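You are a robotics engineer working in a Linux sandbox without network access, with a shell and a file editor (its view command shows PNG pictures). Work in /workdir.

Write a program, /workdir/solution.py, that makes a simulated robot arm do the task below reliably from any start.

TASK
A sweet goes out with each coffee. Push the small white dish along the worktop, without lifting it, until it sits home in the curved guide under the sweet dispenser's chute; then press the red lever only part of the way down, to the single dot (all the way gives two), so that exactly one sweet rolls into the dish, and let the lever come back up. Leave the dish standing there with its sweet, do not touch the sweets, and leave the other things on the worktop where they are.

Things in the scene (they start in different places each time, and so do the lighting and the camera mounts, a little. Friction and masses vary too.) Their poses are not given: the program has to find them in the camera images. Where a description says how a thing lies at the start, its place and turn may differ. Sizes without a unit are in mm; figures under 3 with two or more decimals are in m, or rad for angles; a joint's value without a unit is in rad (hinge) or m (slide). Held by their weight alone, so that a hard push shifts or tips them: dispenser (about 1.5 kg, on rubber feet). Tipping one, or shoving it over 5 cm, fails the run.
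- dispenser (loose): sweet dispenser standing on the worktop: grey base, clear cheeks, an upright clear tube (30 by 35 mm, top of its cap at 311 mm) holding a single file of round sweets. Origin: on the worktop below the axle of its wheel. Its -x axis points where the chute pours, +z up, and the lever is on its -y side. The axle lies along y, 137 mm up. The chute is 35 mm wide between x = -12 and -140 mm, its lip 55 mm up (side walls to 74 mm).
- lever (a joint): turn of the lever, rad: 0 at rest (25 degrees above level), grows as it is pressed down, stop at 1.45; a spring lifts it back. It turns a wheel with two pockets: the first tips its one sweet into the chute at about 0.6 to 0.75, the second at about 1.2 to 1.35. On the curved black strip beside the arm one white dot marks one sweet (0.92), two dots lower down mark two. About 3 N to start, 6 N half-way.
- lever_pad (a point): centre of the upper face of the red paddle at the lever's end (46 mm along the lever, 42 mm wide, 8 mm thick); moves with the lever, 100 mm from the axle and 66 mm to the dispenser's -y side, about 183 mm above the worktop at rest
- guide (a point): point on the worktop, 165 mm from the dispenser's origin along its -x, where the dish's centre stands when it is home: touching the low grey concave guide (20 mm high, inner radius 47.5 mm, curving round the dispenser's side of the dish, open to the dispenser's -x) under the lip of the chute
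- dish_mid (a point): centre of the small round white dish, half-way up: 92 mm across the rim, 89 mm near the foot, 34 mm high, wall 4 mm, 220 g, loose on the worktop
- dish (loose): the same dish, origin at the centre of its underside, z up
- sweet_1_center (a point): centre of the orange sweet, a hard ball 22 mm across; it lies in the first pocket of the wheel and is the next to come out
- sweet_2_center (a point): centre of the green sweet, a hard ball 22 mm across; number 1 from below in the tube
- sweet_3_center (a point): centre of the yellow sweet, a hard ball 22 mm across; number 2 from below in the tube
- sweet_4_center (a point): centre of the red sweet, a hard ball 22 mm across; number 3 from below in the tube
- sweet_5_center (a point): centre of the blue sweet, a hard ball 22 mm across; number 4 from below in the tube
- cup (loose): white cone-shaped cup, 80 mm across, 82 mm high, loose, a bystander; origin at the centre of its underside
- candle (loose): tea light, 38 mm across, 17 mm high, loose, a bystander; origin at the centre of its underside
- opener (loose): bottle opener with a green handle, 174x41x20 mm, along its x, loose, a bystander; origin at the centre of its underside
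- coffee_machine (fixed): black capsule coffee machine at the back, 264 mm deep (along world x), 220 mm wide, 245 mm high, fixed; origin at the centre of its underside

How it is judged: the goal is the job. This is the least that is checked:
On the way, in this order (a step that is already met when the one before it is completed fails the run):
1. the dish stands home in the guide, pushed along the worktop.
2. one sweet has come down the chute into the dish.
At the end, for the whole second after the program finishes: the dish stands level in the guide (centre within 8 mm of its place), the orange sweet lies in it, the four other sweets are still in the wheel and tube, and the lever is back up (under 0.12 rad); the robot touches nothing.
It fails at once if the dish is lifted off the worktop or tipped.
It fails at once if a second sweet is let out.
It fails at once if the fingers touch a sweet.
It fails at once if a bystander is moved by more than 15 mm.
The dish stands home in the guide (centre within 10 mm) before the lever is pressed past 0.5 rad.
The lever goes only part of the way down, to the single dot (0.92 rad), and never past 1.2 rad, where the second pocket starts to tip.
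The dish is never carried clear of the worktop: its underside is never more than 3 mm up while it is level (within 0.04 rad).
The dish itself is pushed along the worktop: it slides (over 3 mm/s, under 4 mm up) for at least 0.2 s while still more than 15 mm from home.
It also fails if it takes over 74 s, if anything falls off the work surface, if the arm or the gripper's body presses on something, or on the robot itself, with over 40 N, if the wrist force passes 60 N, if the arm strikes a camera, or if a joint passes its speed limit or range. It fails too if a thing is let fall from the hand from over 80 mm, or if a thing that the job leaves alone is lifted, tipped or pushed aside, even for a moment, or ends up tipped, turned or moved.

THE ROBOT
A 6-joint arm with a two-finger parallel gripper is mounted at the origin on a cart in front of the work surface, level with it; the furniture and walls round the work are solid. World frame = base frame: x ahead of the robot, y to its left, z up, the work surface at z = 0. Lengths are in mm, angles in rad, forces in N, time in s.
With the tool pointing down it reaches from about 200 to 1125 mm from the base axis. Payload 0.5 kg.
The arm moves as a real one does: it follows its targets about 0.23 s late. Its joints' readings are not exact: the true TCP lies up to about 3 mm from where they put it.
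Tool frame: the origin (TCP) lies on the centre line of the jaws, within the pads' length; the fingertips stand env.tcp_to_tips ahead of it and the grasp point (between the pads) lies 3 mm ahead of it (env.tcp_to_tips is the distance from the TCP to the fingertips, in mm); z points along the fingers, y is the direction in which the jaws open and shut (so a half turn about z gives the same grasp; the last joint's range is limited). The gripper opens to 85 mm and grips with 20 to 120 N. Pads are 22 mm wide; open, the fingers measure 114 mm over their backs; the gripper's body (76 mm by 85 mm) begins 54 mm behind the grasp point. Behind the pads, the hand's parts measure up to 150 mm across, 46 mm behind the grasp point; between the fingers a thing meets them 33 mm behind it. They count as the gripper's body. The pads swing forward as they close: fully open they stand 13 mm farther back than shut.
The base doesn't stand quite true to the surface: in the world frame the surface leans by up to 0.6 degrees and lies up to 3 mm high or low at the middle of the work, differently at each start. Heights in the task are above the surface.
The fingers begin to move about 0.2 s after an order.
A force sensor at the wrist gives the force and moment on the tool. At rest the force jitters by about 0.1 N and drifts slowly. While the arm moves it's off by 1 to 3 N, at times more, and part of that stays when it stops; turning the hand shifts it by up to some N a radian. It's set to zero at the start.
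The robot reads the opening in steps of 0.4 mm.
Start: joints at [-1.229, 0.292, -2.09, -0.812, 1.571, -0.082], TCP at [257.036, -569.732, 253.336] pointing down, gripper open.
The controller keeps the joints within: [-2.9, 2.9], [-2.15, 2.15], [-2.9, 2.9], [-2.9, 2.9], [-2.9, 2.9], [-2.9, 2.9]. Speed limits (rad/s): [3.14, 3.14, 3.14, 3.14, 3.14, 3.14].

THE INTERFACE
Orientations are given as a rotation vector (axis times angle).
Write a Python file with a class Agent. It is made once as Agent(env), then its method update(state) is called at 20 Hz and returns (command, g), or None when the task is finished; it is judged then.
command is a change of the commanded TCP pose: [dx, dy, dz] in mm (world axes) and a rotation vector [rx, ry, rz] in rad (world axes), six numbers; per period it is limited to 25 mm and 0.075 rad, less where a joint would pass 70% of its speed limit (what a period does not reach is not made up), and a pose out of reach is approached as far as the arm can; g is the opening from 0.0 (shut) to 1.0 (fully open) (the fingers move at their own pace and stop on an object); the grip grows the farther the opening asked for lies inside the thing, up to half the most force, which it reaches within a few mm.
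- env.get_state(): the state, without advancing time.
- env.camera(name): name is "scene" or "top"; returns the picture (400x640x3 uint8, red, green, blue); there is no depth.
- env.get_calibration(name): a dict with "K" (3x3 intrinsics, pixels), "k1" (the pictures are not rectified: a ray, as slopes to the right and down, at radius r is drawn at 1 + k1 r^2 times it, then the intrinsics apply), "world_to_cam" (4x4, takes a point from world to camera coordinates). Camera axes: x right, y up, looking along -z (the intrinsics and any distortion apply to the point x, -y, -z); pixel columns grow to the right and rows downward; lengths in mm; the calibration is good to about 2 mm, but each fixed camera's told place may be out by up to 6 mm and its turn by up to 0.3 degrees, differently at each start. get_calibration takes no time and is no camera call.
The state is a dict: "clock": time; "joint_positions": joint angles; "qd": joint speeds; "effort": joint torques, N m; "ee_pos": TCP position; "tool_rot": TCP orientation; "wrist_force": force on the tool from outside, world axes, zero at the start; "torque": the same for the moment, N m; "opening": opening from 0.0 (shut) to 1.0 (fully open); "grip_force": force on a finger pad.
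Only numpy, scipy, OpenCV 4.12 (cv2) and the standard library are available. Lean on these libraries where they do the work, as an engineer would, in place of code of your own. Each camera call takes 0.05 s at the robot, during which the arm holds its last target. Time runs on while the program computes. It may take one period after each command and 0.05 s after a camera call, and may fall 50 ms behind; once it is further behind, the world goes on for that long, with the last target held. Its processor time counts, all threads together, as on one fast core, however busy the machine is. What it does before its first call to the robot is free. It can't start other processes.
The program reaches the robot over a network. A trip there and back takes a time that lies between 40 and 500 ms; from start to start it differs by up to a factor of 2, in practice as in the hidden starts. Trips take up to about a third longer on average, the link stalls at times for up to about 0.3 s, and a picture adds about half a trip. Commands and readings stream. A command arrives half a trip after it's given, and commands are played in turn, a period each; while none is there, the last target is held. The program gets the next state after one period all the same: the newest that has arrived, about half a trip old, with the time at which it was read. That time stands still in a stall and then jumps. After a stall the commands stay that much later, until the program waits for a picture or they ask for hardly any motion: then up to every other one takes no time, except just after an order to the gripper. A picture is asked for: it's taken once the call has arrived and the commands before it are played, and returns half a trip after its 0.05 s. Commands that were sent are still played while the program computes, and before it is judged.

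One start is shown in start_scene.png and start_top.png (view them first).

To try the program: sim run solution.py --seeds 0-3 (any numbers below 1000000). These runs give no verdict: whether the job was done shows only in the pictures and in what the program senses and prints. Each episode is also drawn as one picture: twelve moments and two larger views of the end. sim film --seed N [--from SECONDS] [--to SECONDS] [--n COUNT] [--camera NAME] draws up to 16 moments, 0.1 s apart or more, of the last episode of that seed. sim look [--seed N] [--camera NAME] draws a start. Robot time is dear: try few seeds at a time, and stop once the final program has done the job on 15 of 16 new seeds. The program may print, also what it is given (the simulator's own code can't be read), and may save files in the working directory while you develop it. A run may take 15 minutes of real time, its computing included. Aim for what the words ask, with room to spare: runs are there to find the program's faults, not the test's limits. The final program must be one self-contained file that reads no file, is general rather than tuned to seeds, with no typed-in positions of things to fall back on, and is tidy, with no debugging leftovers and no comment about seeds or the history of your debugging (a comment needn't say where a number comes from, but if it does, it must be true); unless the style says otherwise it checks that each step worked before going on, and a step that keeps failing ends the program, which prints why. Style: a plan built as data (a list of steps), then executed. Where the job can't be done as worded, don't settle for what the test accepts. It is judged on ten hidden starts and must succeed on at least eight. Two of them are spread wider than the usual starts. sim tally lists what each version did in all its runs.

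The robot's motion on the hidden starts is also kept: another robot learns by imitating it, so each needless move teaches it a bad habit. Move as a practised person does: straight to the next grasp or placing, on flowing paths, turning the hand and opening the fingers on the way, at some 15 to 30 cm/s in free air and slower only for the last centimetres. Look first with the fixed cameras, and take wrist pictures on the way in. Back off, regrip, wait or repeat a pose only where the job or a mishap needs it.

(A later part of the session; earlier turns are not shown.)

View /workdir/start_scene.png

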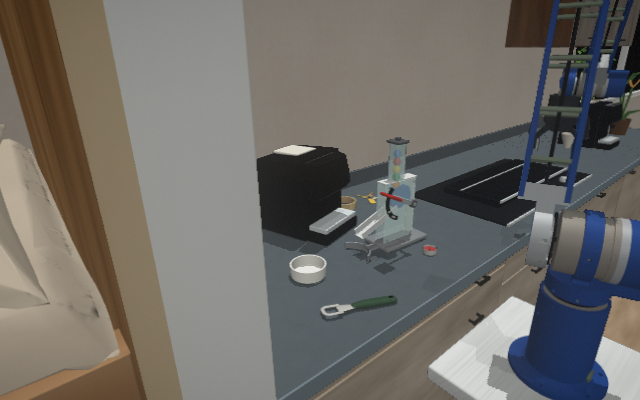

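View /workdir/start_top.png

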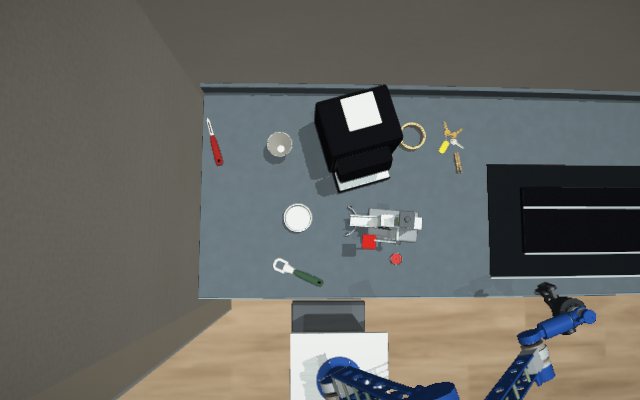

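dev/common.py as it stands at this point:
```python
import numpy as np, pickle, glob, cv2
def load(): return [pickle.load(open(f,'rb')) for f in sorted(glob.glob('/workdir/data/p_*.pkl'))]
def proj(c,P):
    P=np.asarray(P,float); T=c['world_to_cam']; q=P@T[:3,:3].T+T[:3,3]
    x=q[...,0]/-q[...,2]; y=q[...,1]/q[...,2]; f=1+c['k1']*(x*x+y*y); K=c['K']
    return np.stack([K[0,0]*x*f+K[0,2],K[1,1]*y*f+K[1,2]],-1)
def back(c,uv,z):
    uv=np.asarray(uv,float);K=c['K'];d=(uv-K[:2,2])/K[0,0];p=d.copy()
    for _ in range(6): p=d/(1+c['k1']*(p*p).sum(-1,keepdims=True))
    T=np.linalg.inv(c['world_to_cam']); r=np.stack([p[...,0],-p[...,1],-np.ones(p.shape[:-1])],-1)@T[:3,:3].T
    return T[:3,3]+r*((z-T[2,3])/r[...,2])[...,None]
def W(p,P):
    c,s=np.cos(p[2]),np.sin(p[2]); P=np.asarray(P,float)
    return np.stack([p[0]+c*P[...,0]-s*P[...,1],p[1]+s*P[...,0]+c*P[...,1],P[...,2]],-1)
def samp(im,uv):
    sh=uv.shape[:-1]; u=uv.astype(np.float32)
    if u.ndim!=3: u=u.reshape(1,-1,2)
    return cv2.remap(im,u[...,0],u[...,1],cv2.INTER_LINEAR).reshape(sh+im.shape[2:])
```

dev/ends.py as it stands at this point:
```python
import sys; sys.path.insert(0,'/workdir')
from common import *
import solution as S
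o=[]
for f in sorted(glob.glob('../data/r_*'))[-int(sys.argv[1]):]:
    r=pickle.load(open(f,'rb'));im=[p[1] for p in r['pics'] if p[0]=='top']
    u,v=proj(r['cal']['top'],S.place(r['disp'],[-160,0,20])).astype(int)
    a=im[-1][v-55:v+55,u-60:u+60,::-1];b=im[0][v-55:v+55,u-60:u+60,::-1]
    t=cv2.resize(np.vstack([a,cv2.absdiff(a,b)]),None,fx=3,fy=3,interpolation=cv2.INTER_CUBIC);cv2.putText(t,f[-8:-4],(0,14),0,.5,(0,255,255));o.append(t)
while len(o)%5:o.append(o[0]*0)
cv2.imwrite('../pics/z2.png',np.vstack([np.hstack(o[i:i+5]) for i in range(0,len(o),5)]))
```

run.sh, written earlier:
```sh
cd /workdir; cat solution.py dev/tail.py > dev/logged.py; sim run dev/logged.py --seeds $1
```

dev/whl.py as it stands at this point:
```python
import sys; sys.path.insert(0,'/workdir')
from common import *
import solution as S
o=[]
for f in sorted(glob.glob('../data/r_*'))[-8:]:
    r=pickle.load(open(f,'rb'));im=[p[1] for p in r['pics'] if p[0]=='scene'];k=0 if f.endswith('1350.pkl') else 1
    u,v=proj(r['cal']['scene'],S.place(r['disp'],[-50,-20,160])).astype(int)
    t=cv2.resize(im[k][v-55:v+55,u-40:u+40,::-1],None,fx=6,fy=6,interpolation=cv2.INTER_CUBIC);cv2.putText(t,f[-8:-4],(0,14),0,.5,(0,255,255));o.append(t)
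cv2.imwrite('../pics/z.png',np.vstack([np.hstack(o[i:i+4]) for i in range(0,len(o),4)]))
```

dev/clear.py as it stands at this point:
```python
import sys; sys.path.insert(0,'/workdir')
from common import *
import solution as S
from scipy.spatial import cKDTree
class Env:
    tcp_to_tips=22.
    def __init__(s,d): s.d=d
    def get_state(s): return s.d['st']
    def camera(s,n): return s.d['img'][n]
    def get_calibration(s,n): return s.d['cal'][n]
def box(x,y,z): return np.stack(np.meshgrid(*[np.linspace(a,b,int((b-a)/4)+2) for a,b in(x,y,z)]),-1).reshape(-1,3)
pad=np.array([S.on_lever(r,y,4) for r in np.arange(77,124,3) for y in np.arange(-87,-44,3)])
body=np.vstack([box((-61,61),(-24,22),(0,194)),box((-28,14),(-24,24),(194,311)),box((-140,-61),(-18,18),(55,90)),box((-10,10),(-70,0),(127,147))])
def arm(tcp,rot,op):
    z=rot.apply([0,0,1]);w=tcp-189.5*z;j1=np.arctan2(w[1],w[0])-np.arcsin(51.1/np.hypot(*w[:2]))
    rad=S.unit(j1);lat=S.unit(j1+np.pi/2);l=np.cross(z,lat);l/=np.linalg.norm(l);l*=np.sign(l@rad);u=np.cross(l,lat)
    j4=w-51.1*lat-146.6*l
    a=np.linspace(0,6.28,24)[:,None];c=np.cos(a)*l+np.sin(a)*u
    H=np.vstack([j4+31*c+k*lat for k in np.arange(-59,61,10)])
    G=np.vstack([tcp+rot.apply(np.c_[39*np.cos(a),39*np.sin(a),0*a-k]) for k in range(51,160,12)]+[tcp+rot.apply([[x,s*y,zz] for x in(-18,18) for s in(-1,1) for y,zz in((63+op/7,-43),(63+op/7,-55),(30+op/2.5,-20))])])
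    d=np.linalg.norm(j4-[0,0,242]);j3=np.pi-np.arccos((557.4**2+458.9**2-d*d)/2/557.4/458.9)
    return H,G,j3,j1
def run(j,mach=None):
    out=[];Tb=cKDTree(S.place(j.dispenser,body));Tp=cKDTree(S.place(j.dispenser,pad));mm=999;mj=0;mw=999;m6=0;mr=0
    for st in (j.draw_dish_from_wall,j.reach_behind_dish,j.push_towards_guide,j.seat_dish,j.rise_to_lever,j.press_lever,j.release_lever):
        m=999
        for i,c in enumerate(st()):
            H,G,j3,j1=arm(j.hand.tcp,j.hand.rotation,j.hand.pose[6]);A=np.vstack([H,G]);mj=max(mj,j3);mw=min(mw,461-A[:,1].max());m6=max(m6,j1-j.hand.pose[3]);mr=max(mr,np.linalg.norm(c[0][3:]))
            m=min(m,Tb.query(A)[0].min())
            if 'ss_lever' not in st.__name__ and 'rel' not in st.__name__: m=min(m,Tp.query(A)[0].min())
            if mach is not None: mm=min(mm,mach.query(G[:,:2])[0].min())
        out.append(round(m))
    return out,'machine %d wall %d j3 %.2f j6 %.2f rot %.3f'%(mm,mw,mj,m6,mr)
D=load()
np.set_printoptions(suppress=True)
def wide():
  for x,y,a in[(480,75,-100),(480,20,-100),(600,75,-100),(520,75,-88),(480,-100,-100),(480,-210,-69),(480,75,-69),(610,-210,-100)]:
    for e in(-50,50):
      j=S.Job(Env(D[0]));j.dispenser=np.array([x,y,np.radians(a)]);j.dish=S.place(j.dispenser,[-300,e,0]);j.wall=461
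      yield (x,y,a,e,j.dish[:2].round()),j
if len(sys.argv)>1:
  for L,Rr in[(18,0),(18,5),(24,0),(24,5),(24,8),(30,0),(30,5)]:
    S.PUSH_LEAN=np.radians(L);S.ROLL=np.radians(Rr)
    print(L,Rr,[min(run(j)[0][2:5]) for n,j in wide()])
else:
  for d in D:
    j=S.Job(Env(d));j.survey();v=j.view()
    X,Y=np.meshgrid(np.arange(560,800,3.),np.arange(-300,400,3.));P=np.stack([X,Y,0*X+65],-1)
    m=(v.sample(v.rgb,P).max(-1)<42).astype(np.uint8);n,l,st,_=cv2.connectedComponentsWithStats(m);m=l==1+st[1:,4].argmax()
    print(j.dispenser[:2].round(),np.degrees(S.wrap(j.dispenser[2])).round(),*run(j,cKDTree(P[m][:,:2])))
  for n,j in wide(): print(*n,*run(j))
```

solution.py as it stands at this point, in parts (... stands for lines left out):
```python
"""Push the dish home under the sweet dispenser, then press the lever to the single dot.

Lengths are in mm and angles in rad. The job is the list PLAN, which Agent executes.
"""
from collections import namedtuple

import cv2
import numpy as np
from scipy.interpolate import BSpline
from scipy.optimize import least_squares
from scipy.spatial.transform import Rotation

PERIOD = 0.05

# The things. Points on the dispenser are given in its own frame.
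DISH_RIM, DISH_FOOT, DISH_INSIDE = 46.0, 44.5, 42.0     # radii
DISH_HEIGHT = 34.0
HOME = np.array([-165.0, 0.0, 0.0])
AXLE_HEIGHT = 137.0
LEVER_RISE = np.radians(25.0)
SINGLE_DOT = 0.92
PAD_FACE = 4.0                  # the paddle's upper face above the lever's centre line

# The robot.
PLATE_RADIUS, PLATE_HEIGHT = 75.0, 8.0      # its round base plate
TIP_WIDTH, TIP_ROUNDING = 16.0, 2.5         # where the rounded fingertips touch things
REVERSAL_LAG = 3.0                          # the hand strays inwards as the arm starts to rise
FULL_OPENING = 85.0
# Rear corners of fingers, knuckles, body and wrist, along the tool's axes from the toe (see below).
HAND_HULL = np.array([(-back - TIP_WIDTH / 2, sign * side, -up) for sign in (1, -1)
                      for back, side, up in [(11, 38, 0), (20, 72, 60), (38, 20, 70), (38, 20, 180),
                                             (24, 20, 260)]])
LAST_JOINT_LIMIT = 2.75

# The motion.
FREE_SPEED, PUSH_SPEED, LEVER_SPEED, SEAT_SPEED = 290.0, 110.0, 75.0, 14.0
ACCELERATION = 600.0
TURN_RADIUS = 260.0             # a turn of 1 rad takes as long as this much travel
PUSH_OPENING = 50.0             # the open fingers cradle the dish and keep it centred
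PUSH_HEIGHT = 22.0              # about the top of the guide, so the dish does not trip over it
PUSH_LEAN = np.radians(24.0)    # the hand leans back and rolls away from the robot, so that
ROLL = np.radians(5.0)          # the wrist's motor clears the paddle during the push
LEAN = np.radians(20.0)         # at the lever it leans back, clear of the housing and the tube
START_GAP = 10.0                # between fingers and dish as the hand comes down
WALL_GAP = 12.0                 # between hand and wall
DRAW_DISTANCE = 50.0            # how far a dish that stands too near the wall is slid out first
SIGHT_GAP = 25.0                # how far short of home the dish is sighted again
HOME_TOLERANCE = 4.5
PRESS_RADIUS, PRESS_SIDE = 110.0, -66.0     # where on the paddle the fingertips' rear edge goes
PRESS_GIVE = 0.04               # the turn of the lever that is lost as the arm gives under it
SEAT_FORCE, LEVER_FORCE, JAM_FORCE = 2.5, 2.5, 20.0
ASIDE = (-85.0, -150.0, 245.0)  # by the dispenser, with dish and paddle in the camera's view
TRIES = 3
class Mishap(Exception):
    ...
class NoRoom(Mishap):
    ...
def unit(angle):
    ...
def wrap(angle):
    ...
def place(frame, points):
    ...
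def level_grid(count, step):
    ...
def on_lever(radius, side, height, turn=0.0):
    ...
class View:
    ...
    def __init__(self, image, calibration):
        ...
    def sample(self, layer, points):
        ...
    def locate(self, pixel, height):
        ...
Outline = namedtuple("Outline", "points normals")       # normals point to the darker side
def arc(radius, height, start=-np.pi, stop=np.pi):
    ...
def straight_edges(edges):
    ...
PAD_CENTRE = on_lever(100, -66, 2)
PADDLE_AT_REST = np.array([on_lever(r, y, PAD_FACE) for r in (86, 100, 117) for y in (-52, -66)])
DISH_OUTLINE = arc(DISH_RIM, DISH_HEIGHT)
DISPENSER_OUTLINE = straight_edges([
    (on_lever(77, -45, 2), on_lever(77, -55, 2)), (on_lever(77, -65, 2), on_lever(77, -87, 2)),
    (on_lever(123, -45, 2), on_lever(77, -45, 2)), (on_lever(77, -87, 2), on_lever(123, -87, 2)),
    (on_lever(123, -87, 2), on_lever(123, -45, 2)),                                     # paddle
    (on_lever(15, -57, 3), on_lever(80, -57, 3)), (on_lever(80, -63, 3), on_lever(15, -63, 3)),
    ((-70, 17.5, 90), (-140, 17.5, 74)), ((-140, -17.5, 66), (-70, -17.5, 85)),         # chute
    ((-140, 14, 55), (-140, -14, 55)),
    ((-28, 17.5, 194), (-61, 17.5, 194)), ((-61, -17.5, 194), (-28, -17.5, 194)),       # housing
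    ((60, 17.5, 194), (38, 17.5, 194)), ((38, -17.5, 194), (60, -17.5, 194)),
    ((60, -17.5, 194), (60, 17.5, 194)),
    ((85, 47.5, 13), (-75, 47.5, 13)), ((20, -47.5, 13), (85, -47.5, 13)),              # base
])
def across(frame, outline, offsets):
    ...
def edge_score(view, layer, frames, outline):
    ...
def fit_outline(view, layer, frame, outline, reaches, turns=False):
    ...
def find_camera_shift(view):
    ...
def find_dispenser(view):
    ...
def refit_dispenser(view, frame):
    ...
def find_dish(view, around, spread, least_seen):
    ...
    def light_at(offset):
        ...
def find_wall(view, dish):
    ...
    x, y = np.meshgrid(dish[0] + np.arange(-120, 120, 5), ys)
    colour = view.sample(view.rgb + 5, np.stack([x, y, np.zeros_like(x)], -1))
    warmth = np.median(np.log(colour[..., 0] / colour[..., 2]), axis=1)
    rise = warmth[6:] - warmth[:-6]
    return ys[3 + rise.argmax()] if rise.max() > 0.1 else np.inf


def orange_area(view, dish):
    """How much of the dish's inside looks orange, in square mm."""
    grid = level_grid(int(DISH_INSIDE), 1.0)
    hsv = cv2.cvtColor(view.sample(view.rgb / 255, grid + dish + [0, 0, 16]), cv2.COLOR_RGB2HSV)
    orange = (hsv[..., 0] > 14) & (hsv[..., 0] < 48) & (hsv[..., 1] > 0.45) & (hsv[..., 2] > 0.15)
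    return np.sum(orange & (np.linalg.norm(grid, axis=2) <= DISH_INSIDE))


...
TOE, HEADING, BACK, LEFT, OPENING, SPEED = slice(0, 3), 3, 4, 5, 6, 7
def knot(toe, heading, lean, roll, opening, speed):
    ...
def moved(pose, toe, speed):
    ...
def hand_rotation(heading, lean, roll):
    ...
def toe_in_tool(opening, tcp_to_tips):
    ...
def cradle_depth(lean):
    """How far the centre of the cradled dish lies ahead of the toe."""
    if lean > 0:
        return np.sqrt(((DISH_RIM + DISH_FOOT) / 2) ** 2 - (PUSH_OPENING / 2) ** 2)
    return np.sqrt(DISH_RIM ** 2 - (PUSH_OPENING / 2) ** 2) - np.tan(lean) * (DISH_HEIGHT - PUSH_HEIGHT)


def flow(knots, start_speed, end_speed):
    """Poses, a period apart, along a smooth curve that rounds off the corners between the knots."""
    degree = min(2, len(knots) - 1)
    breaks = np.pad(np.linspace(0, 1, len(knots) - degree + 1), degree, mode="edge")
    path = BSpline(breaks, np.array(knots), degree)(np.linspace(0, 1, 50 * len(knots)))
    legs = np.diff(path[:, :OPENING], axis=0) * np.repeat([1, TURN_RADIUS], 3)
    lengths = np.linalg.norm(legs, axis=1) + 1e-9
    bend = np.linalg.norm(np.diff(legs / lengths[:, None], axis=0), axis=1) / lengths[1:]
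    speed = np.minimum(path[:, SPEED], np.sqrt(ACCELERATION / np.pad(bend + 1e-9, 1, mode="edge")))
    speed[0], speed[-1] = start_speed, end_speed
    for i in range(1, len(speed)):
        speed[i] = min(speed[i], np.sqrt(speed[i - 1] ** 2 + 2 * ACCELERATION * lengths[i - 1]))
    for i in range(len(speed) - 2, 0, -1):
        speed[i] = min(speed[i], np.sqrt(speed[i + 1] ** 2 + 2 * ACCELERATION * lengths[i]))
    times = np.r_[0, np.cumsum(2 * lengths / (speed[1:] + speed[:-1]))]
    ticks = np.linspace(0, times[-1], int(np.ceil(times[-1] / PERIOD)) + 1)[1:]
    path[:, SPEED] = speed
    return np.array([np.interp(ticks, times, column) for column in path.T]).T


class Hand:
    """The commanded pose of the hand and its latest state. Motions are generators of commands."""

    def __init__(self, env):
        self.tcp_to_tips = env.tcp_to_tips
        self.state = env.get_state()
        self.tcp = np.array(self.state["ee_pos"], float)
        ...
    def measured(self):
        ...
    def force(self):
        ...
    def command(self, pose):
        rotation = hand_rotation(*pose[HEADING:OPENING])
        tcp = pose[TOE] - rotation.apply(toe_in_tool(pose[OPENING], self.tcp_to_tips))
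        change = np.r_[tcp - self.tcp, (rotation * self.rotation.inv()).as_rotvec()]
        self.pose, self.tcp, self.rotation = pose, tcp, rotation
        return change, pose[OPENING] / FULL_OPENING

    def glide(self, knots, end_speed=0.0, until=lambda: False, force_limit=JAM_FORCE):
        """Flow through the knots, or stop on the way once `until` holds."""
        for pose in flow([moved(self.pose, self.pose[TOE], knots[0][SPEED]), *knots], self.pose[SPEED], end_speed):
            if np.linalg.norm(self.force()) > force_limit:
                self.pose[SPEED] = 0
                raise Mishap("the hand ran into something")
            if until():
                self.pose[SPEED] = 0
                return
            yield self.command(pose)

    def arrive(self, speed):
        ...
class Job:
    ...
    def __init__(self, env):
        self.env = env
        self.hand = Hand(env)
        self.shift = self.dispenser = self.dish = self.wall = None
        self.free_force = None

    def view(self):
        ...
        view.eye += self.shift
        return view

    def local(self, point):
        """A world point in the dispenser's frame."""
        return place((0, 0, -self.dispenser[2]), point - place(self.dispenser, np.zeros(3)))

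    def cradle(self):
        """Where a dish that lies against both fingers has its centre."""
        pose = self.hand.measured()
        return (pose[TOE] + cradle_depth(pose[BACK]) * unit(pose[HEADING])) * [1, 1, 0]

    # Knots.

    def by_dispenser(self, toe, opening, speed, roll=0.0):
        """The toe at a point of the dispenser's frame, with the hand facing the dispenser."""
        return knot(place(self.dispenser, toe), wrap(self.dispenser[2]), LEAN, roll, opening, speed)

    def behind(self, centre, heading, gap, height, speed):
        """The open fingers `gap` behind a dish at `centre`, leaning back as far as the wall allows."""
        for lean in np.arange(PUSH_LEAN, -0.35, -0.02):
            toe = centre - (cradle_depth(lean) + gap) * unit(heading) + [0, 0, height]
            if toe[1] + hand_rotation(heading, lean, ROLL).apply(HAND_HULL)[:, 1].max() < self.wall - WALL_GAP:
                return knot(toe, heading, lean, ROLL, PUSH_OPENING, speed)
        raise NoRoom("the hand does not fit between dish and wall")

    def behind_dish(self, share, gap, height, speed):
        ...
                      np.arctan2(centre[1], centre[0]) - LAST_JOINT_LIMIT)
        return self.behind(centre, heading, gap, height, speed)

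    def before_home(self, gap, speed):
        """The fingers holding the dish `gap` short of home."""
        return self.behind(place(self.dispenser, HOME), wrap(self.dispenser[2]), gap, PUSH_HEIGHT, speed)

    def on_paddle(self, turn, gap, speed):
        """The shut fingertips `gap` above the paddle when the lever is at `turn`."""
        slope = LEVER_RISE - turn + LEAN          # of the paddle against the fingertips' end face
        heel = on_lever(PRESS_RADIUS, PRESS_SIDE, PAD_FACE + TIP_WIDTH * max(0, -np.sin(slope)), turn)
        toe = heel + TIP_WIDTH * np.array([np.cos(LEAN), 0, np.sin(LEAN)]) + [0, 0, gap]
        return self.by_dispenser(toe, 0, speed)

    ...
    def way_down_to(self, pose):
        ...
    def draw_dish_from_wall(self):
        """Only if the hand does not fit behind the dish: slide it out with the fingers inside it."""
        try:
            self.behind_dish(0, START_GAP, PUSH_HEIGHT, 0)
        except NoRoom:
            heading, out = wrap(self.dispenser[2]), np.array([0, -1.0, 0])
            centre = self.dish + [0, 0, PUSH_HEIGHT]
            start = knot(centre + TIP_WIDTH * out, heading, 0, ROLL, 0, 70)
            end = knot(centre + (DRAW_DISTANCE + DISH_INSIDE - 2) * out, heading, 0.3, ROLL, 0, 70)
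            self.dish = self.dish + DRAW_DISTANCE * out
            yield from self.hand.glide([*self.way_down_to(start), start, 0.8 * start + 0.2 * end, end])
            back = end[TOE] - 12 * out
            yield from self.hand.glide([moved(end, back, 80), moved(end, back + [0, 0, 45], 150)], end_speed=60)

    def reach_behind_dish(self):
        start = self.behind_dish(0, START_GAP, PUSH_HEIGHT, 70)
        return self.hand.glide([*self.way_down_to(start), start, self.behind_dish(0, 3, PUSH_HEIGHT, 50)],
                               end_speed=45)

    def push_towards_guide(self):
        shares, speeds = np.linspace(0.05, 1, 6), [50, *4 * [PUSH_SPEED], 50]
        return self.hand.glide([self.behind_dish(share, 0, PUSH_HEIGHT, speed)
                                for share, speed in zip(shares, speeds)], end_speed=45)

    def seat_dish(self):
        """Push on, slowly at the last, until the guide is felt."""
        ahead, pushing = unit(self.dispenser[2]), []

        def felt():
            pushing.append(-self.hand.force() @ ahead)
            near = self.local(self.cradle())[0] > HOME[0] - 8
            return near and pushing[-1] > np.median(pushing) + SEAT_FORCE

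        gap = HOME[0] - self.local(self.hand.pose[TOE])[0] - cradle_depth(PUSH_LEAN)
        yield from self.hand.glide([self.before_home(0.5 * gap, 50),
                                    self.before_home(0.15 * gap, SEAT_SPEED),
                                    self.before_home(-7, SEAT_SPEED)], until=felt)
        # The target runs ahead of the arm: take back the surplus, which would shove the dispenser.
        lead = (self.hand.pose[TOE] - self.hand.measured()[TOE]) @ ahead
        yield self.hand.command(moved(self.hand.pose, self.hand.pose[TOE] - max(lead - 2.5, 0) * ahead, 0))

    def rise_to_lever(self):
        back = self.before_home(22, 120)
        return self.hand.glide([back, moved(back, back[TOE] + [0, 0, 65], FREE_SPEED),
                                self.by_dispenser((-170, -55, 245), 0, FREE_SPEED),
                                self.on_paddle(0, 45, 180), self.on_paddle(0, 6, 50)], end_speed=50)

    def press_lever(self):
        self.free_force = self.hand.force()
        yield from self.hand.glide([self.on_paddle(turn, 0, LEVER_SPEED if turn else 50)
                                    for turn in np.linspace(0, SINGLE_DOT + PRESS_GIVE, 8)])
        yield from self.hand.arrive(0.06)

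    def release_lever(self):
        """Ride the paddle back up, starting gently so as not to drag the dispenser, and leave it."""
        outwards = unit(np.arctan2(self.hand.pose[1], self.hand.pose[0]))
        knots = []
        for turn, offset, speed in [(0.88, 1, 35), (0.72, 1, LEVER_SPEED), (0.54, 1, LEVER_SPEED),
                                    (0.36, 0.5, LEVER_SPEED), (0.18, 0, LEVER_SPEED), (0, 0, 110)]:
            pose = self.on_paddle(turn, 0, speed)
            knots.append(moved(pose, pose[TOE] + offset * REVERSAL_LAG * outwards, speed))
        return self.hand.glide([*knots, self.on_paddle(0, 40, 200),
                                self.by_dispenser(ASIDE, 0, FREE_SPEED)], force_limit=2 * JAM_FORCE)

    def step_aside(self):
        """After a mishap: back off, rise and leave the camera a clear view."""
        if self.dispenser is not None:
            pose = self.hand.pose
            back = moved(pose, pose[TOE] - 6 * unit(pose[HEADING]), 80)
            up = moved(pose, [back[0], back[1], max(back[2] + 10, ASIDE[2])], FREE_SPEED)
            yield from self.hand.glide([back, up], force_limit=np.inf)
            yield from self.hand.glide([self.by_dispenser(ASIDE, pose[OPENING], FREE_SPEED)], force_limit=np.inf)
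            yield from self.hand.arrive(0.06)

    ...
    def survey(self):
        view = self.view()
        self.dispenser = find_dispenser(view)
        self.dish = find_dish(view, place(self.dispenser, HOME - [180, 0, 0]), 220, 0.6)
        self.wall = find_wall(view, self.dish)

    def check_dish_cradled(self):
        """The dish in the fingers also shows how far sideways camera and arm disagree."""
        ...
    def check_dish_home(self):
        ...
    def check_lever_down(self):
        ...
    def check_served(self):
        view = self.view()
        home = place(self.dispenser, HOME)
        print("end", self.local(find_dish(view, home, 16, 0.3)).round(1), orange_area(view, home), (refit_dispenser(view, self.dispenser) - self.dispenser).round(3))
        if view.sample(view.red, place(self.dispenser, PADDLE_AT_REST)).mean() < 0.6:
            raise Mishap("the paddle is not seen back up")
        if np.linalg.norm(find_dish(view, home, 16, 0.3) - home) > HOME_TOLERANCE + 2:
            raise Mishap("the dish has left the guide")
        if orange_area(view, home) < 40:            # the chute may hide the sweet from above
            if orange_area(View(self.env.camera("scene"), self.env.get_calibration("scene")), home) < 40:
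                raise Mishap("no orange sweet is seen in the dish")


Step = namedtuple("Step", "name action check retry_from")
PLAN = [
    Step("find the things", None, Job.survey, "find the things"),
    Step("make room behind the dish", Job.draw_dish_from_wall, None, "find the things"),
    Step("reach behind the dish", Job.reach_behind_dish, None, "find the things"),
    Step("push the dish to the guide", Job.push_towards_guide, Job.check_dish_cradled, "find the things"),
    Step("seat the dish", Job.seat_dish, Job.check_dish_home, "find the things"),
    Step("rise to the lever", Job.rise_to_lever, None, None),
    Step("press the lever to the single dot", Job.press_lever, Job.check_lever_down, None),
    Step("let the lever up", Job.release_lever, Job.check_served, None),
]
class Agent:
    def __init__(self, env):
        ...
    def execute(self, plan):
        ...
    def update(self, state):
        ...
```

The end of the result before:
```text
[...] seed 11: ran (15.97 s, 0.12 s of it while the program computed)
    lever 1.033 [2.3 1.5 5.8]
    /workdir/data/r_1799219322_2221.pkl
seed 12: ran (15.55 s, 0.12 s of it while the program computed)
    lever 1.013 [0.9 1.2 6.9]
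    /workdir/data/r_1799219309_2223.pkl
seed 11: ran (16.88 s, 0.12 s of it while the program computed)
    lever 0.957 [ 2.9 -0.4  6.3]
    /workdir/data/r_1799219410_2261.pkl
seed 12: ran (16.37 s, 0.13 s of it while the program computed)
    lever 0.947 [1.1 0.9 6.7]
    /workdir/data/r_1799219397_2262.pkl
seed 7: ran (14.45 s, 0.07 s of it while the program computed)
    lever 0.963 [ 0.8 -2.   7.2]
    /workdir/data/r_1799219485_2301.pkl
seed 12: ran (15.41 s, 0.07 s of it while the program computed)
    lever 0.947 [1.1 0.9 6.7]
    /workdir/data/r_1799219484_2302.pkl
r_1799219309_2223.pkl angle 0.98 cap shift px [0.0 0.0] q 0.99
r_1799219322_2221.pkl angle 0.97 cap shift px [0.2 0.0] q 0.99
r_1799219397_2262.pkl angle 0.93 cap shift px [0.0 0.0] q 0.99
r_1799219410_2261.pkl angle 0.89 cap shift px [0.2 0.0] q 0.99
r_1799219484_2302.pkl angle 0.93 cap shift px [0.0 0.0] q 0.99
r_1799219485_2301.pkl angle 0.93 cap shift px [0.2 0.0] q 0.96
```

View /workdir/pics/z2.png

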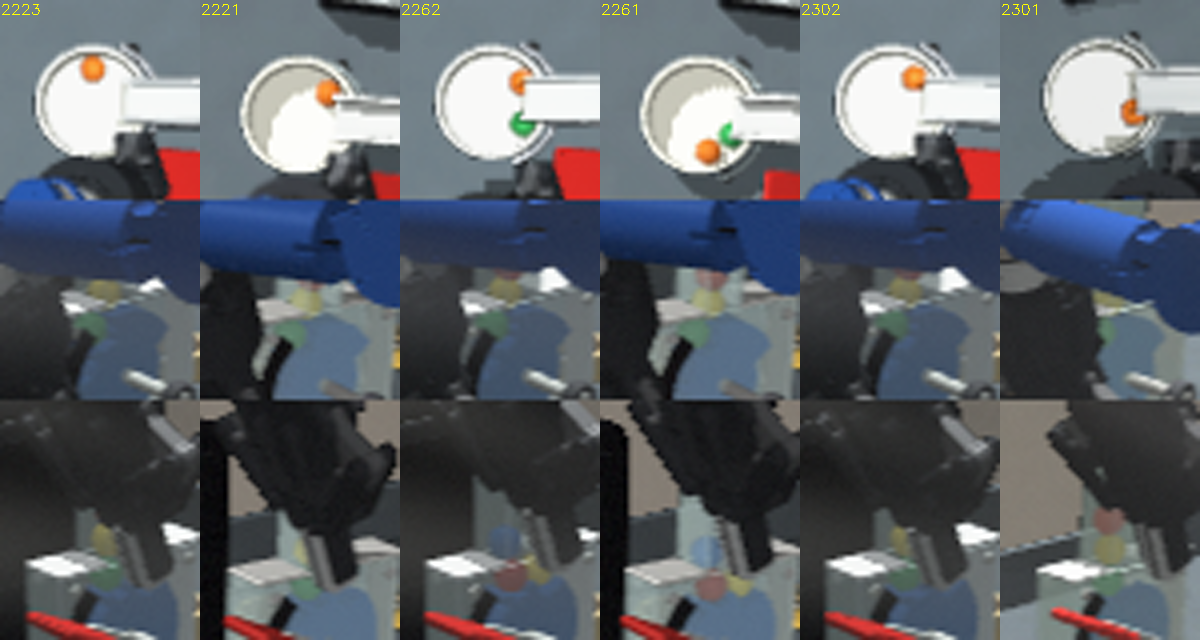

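```bash
cd /workdir; python3 - <<'E'
s=open('solution.py').read()
def rep(x,y):
    global s
    assert x in s,x
    s=s.replace(x,y)
def between(a,b,y):
    global s
    i=s.index(a);j=s.index(b,i);s=s[:i]+y+s[j:]
rep("from scipy.optimize","from scipy.ndimage import distance_transform_edt, map_coordinates\nfrom scipy.optimize")
rep("import BSpline","import BPoly, BSpline")
rep("from collections import namedtuple\n","from collections import namedtuple\nfrom itertools import product\n")
between("def orange_area","# ------",'''def find_free_room(view, dispenser, dish):
    """A function that gives, for points in the dispenser's frame, the distance to the nearest bystander.

    Whatever differs in hue from the worktop, or is far lighter or darker than a shadow, counts.
    """
    step, count = 2.0, 130
    grid = level_grid(count, step) + HOME + [-120, 0, 10]
    world = place(dispenser, grid)
    colour = np.log(view.sample(view.rgb, world) + 5)
    colour -= np.median(colour, axis=(0, 1))
    light = colour.mean(axis=2)
    things = (np.ptp(colour, axis=2) > 0.14) | (light > 0.35) | (light < -1.2)
    things &= np.linalg.norm((world - dish)[..., :2], axis=2) > DISH_RIM + 12
    things &= grid[..., 0] < HOME[0] + 6
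    things = cv2.morphologyEx(things.astype(np.uint8), cv2.MORPH_OPEN, np.ones((2, 2)))
    room = distance_transform_edt(things == 0, step)
    return lambda points: map_coordinates(room, (points - grid[0, 0]).T[:2] / step, order=1, mode="nearest")


def colour_area(view, dish, hues):
    """How much of the dish's inside has a strong colour in this range of hues, in square mm."""
    grid = level_grid(int(DISH_INSIDE), 1.0)
    hsv = cv2.cvtColor(view.sample(view.rgb / 255, grid + dish + [0, 0, 16]), cv2.COLOR_RGB2HSV)
    match = (hsv[..., 0] > hues[0]) & (hsv[..., 0] < hues[1]) & (hsv[..., 1] > 0.45) & (hsv[..., 2] > 0.15)
    return np.sum(match & (np.linalg.norm(grid, axis=2) <= DISH_INSIDE))


''')
rep("PAD_FACE = 4.0 ","ORANGE, GREEN = (14, 48), (100, 165)        # hues of the first two sweets, in degrees\nPAD_FACE = 4.0 ")
rep('''def flow(knots, start_speed, end_speed):''','''class Track:
    """The dish's way home in the dispenser's frame: a cubic, steered by two sideways offsets.

    `skew` turns the hand round the dish towards the robot, away from what stands beyond it.
    """

    def __init__(self, start, early=0.0, late=0.0, skew=0.0):
        self.length, self.skew = max(HOME[0] - start[0], 1.0), skew
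        self.side = BPoly([[0], [late], [0.55 * start[1] + early], [start[1]]], [0, self.length])

    def at(self, gap):
        """The dish's centre and the hand's heading when the dish is `gap` short of home."""
        along = np.maximum(gap, 0)
        centre = HOME + np.stack([-gap, self.side(along), np.zeros_like(along)], -1)
        widest = np.minimum(along / 90, 0.7)        # the hand ends up facing the dispenser
        return centre, np.clip(-np.arctan(self.side(along, 1)), -widest, widest) + self.skew


def plan_track(start, room):
    """The plainest track that keeps the dish, the fingers and the far knuckle off the bystanders."""
    def cost(choice):
        track = Track(start, *choice)
        centre, heading = track.at(np.linspace(0, track.length, 16))
        ahead, left = unit(heading), unit(heading + np.pi / 2)
        parts = [(centre, DISH_RIM), (centre - 65 * ahead + 72 * left, 8),
                 (centre - 48 * ahead + 32 * left, 12), (centre - 48 * ahead - 32 * left, 12)]
        squeeze = sum(np.mean(np.maximum(radius + BYSTANDER_GAP - room(points), 0) ** 2)
                      for points, radius in parts)
        early, late, skew = choice
        return squeeze + (early / 15) ** 2 + (late / 8) ** 2 + (skew / 0.08) ** 2

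    scale = np.clip((HOME[0] - start[0]) / 120, 0, 1)
    choices = product(scale * np.arange(-36, 37, 12), scale * np.arange(-16, 17, 8), (0, 0.1, 0.2))
    return Track(start, *min(choices, key=cost))


def flow(knots, start_speed, end_speed, acceleration):''')
i=s.index("def flow");j=s.index("class Hand");s=s[:i]+s[i:j].replace("ACCELERATION","acceleration")+s[j:]
rep("force_limit=JAM_FORCE):","force_limit=JAM_FORCE,\n              acceleration=ACCELERATION):")
rep('''        for pose in flow([moved(self.pose, self.pose[TOE], knots[0][SPEED]), *knots], self.pose[SPEED], end_speed):
''','''        here = moved(self.pose, self.pose[TOE], knots[0][SPEED])
        for pose in flow([here, *knots], self.pose[SPEED], end_speed, acceleration):
''')
rep("WALL_GAP = 12.0                 # between hand and wall\n","WALL_GAP = 12.0                 # between hand and wall\nBYSTANDER_GAP = 14.0            # between dish or hand and the other things\n")
rep("ACCELERATION = 600.0\n","RELEASE_SPEED = 380.0           # on a slow return the next sweet wedges the second out of the wheel\nACCELERATION, RELEASE_ACCELERATION = 600.0, 6000.0\n")
between("    def behind(self","    def on_paddle",'''    def behind_dish(self, gap, speed, standoff=0.0):
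        """The open fingers `standoff` behind the dish when it is `gap` short of home.

        The hand leans back as far as the wall allows.
        """
        centre, heading = self.track.at(gap)
        centre = place(self.dispenser, centre)
        heading = max(wrap(self.dispenser[2]) + heading, np.arctan2(centre[1], centre[0]) - LAST_JOINT_LIMIT)
        for lean in np.arange(PUSH_LEAN, -0.35, -0.02):
            toe = centre - (cradle_depth(lean) + standoff) * unit(heading) + [0, 0, PUSH_HEIGHT]
            hull = toe + hand_rotation(heading, lean, ROLL).apply(HAND_HULL)
            if hull[:, 1].max() < self.wall - WALL_GAP:
                return knot(toe, heading, lean, ROLL, PUSH_OPENING, speed)
        raise NoRoom("the hand does not fit between dish and wall")

''')
rep("self.behind_dish(0, START_GAP, PUSH_HEIGHT, 0)","self.behind_dish(self.track.length, 0, START_GAP)")
rep("            self.dish = self.dish + DRAW_DISTANCE * out\n","            self.track = plan_track(self.local(self.dish + DRAW_DISTANCE * out), self.room)\n")
between("    def reach_behind_dish","    def seat_dish",'''    def reach_behind_dish(self):
        start = self.behind_dish(self.track.length, 70, START_GAP)
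        return self.hand.glide([*self.way_down_to(start), start, self.behind_dish(self.track.length, 50, 3)],
                               end_speed=45)

    def push_towards_guide(self):
        gaps = np.linspace(0.95 * self.track.length, self.sight_gap(), 7)
        speeds = [50, *5 * [PUSH_SPEED], 50]
        return self.hand.glide([self.behind_dish(gap, speed) for gap, speed in zip(gaps, speeds)],
                               end_speed=45)

''')
between("        gap = HOME[0] - self.local(self.hand.pose","        # The target runs",'''        gap = self.sight_gap()
        yield from self.hand.glide([self.behind_dish(0.55 * gap, 50), self.behind_dish(0.25 * gap, SEAT_SPEED),
                                    self.behind_dish(0.0, SEAT_SPEED), self.behind_dish(-7.0, SEAT_SPEED)],
                                   until=felt)
''')
rep("    def cradle(self):",'''    def sight_gap(self):
        return min(SIGHT_GAP, self.track.length / 2)

    def cradle(self):''')
rep("back = self.before_home(22, 120)","back = self.behind_dish(0.0, 120, 22)")
rep("self.dish = self.wall = None","self.dish = self.wall = self.room = self.track = None")
rep("        self.wall = find_wall(view, self.dish)\n","        self.wall = find_wall(view, self.dish)\n        self.room = find_free_room(view, self.dispenser, self.dish)\n        self.track = plan_track(self.local(self.dish), self.room)\n")
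between("    def release_lever","    def step_aside",'''    def release_lever(self):
        """Let the lever spring up briskly, ease it onto its rest, and leave it."""
        outwards = unit(np.arctan2(self.hand.pose[1], self.hand.pose[0]))
        knots = []
        for turn, offset, speed in [(0.8, 1, RELEASE_SPEED), (0.5, 1.3, RELEASE_SPEED),
                                    (0.25, 1, FREE_SPEED), (0.0, 0.5, 160)]:
            pose = self.on_paddle(turn, 0, speed)
            knots.append(moved(pose, pose[TOE] + offset * REVERSAL_LAG * outwards, speed))
        yield from self.hand.glide(knots, end_speed=160, force_limit=np.inf, acceleration=RELEASE_ACCELERATION)
        yield from self.hand.glide([self.on_paddle(0, 45, 200), self.by_dispenser(ASIDE, 0, FREE_SPEED)])

''')
between("        if orange_area(view, home) < 40: ","Step = ",'''        if colour_area(view, home, GREEN) > 25:
            raise Mishap("a second sweet has come out")
        if colour_area(view, home, ORANGE) < 40:            # the chute may hide it from above
            scene = View(self.env.camera("scene"), self.env.get_calibration("scene"))
            if colour_area(scene, home, ORANGE) < 40:
                raise Mishap("no orange sweet is seen in the dish")


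''')
rep("orange_area(view, home), (refit","colour_area(view, home, ORANGE), colour_area(view, home, GREEN), (refit")
rep("PUSH_HEIGHT = 22.0 ","PUSH_HEIGHT = 21.0 ")
rep("FREE_SPEED, PUSH_SPEED, LEVER_SPEED, SEAT_SPEED = 290.0, 110.0, 75.0, 14.0","FREE_SPEED, PUSH_SPEED, LEVER_SPEED, SEAT_SPEED = 290.0, 110.0, 75.0, 12.0")
open('solution.py','w').write(s)
E
cd dev; cat > trk.py <<'E'
import sys,time; sys.path.insert(0,'/workdir')
from common import *
import solution as S
class Env:
    tcp_to_tips=22.
    def __init__(s,d): s.d=d
    def get_state(s): return s.d['st']
    def camera(s,n): return s.d['img'][n]
    def get_calibration(s,n): return s.d['cal'][n]
o=[]
for k,d in enumerate(load()):
    j=S.Job(Env(d));t=time.process_time();j.survey();t=time.process_time()-t;v=j.view()
    X,Y=np.meshgrid(np.arange(-420,-100,1.),np.arange(150,-150,-1.));P=np.stack([X,Y,0*X+10],-1)
    im=v.sample(v.rgb,S.place(j.dispenser,P))[...,::-1].astype(np.uint8).copy();m=j.room(P.reshape(-1,3)).reshape(X.shape)<1;im[m]=im[m]//2+[100,0,100]
    c,h=j.track.at(np.linspace(0,j.track.length,12))
    for p in c: cv2.circle(im,(int(p[0]+420),int(150-p[1])),46,(0,200,0))
    for p in c-65*S.unit(h)+72*S.unit(h+np.pi/2): cv2.circle(im,(int(p[0]+420),int(150-p[1])),2,(0,200,255))
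    o.append(im);print(k,j.track.side.c.ravel().round(),j.track.skew,'clear %.0f'%(j.room(c).min()-46),'t %.2f'%t)
cv2.imwrite('../pics/z.png',np.vstack([np.hstack(o[i:i+6]) for i in range(0,24,6)]))
E
python3 trk.py
```

View /workdir/pics/z.png

```text
0 [ 0.  0. 10. 19.] 0 clear 50 t 0.47
1 [  0.   0. -21. -38.] 0 clear 78 t 0.37
2 [  0.   0. -22. -39.] 0 clear 106 t 0.34
3 [  0.   0.  -6. -12.] 0 clear 76 t 0.35
4 [ 0.  0.  7. 13.] 0 clear 46 t 0.30
5 [0. 0. 2. 3.] 0 clear 49 t 0.31
6 [0. 0. 5. 8.] 0 clear 130 t 0.29
7 [  0.   0. -12. -22.] 0 clear 35 t 0.31
8 [ 0.  0. 17. 31.] 0 clear 144 t 0.32
9 [  0.  16.  13. -19.] 0.2 clear 4 t 0.27
10 [  0.   0. -13. -24.] 0 clear 56 t 0.30
11 [ 0.  0. 20. 37.] 0 clear 80 t 0.32
12 [ 0.  0.  8. 15.] 0 clear 68 t 0.30
13 [  0.   0. -12. -21.] 0 clear 87 t 0.28
14 [ 0.  0. -2. -4.] 0 clear 52 t 0.33
15 [  0.   0. -15. -27.] 0 clear 140 t 0.26
16 [  0.   0.  -8. -14.] 0.1 clear 48 t 0.27
17 [ 0.  0. 19. 35.] 0 clear 87 t 0.32
18 [  0.   0. -16. -29.] 0 clear 44 t 0.32
19 [ 0.  0. -2. -3.] 0.1 clear 24 t 0.27
20 [  0.   0. -19. -35.] 0 clear 55 t 0.32
21 [ 0.  0. -3. -6.] 0 clear 86 t 0.27
22 [  0.   0.  -5. -10.] 0 clear 25 t 0.32
23 [  0.   0. -21. -39.] 0 clear 84 t 0.32
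```

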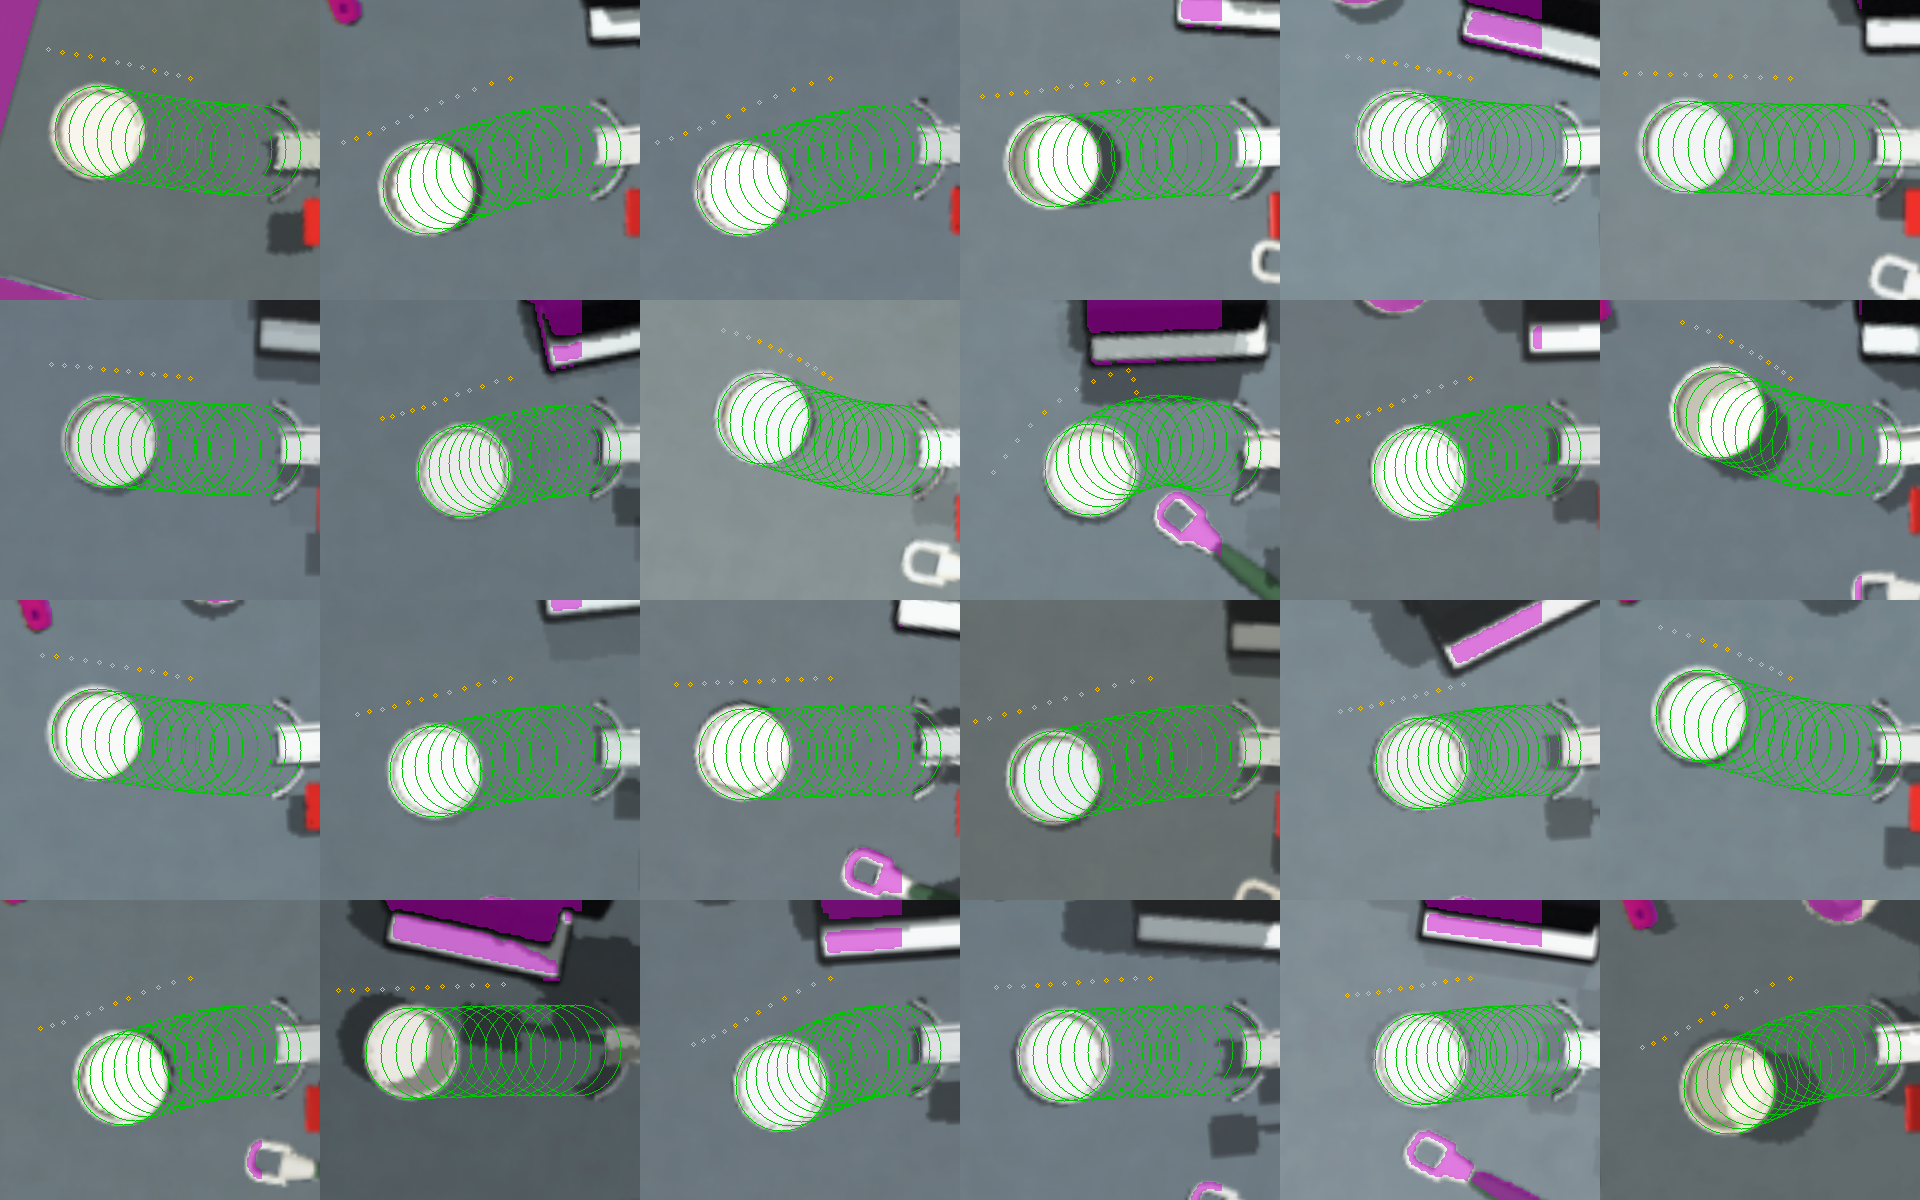

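```bash
cd /workdir; sed -i 's/(light < -1.2)/(light < -1.0)/' solution.py; cd dev; python3 - <<'E'
c=open('clear.py').read().replace("j.wall=461\n","j.wall=461;j.room=lambda p:np.full(len(p),999.);j.track=S.Track(j.local(j.dish),0,0,SK)\n").replace("def wide():","SK=.2\ndef wide():").replace("for d in D:","for d in D[9:10]:")
open('clear.py','w').write(c)
E
python3 clear.py | cut -c1-110; cd ..; bash dev/run.sh 9,16,19 | grep -v drawn; cat solution.py dev/tail.py > dev/logged.py; echo "WALL_GAP=30" >> dev/logged.py; sim run dev/logged.py --seeds 1; cd dev; python3 ang.py 4 | grep angle; python3 ends.py 4
```

View /workdir/pics/z2.png

```text
[ 528. -146.] -78.0 [999, 109, 86, 54, 38, 29, 31] machine 27 wall 213 j3 2.77 j6 1.60 rot 0.019
480 75 -100 -50 [483. 379.] [18, 33, 28, 32, 33, 29, 31] machine 999 wall 17 j3 2.60 j6 2.30 rot 0.049
480 75 -100 50 [581. 362.] [999, 34, 47, 22, 23, 29, 31] machine 999 wall 14 j3 2.59 j6 2.54 rot 0.016
480 20 -100 -50 [483. 324.] [999, 76, 26, 19, 20, 29, 31] machine 999 wall 21 j3 2.65 j6 2.15 rot 0.017
480 20 -100 50 [581. 307.] [999, 37, 44, 19, 20, 29, 31] machine 999 wall 26 j3 2.61 j6 2.51 rot 0.017
600 75 -100 -50 [603. 379.] [19, 44, 32, 28, 28, 29, 31] machine 999 wall 17 j3 2.50 j6 2.21 rot 0.049
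600 75 -100 50 [701. 362.] [999, 37, 44, 19, 20, 29, 31] machine 999 wall 14 j3 2.47 j6 2.46 rot 0.016
520 75 -88 -50 [460. 373.] [27, 75, 37, 25, 26, 29, 31] machine 999 wall 22 j3 2.57 j6 2.11 rot 0.051
520 75 -88 50 [559. 377.] [31, 79, 51, 25, 26, 29, 31] machine 999 wall 20 j3 2.56 j6 2.70 rot 0.049
480 -100 -100 -50 [483. 204.] [999, 86, 48, 22, 22, 29, 31] machine 999 wall 103 j3 2.72 j6 1.93 rot 0.016
480 -100 -100 50 [581. 187.] [999, 43, 48, 22, 22, 29, 31] machine 999 wall 130 j3 2.60 j6 2.37 rot 0.021
480 -210 -69 -50 [326.  52.] [999, 107, 83, 54, 38, 29, 30] machine 999 wall 293 j3 3.05 j6 1.09 rot 0.020
480 -210 -69 50 [419.  88.] [999, 75, 86, 54, 38, 29, 30] machine 999 wall 211 j3 2.77 j6 1.85 rot 0.016
480 75 -69 -50 [326. 337.] [999, 103, 66, 40, 38, 29, 31] machine 999 wall 12 j3 2.73 j6 1.76 rot 0.016
480 75 -69 50 [419. 373.] [37, 72, 58, 36, 36, 29, 31] machine 999 wall 14 j3 2.64 j6 2.33 rot 0.045
610 -210 -100 -50 [613.  94.] [999, 107, 77, 49, 38, 29, 31] machine 999 wall 213 j3 2.54 j6 1.71 rot 0.016
610 -210 -100 50 [711.  77.] [999, 69, 68, 49, 38, 29, 31] machine 999 wall 240 j3 2.43 j6 2.19 rot 0.024
seed 9: ran (16.66 s, 0.13 s of it while the program computed)
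  peaks (forces smoothed over 0.04 s; joint_speed as a share of its limit): {'wrist_N': 8.45, 'joint_speed': 0.31}
  printed:
    disp [ 528.04 -145.69   -1.37] dish [451. 134.   0.] wall inf
    sight [-192.9   10.4    0. ] [-193.     7.9    0. ]
    home [-164.8    1.3    0. ] [-166.2    0.8    0. ]
    lever 0.926 [-0.3 -1.5  7.3]
    end [-165.7    0.2    0. ] 189 0 [ 0.09 -0.31  0.  ]
    /workdir/data/r_1799219758_2421.pkl
seed 16: ran (16.44 s, 0.16 s of it while the program computed)
  peaks (forces smoothed over 0.04 s; joint_speed as a share of its limit): {'wrist_N': 8.09, 'joint_speed': 0.33}
  printed:
    disp [565.18   1.79  -1.54] dish [589. 322.   0.] wall 462.53204728035575
    sight [-201.1    5.9    0. ] [-196.     2.8    0. ]
    home [-165.4    0.4    0. ] [-163.2    0.3    0. ]
    lever 0.917 [ 0.2 -1.2  7.6]
    end [-165.7   -1.3    0. ] 309 0 [ 0.041 -0.242  0.   ]
    /workdir/data/r_1799219753_2420.pkl
seed 19: ran (15.84 s, 0.12 s of it while the program computed)
  peaks (forces smoothed over 0.04 s; joint_speed as a share of its limit): {'wrist_N': 7.73, 'joint_speed': 0.29}
  printed:
    disp [ 552.36 -143.08   -1.64] dish [538. 138.   0.] wall inf
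    sight [-197.    -5.5    0. ] [-193.9   -4.4    0. ]
    home [-165.     0.6    0. ] [-164.6    0.8    0. ]
    lever 0.925 [1.2 0.9 6.3]
    end [-165.9    0.5    0. ] 151 0 [ 0.    -0.012  0.   ]
    /workdir/data/r_1799219750_2424.pkl
3 run
seed 1: ran (18.42 s, 0.14 s of it while the program computed)
  peaks (forces smoothed over 0.04 s; joint_speed as a share of its limit): {'wrist_N': 9.06, 'joint_speed': 0.31}
  printed:
    disp [499.41  50.26  -1.3 ] dish [431. 363.   0.] wall 461.5465579785047
    sight [-205.4    2.4    0. ] [-199.6    0.4    0. ]
    home [-1.656e+02  1.000e-01  0.000e+00] [-164.5    0.4    0. ]
    lever 0.927 [ 0.9 -0.2  6.6]
    end [-166.2   -1.9    0. ] 311 0 [ 0.049 -0.154 -0.   ]
    /workdir/data/r_1799219848_2470.pkl
seed 1 drawn, picture: /workdir/pics/film_48_1.png
1 run
r_1799219750_2424.pkl angle 0.90 cap shift px [0.0 0.0] q 1.00
r_1799219753_2420.pkl angle 0.91 cap shift px [0.2 0.0] q 0.98
r_1799219758_2421.pkl angle 0.91 cap shift px [0.0 0.0] q 1.00
r_1799219848_2470.pkl angle 0.90 cap shift px [0.0 0.0] q 0.99
```

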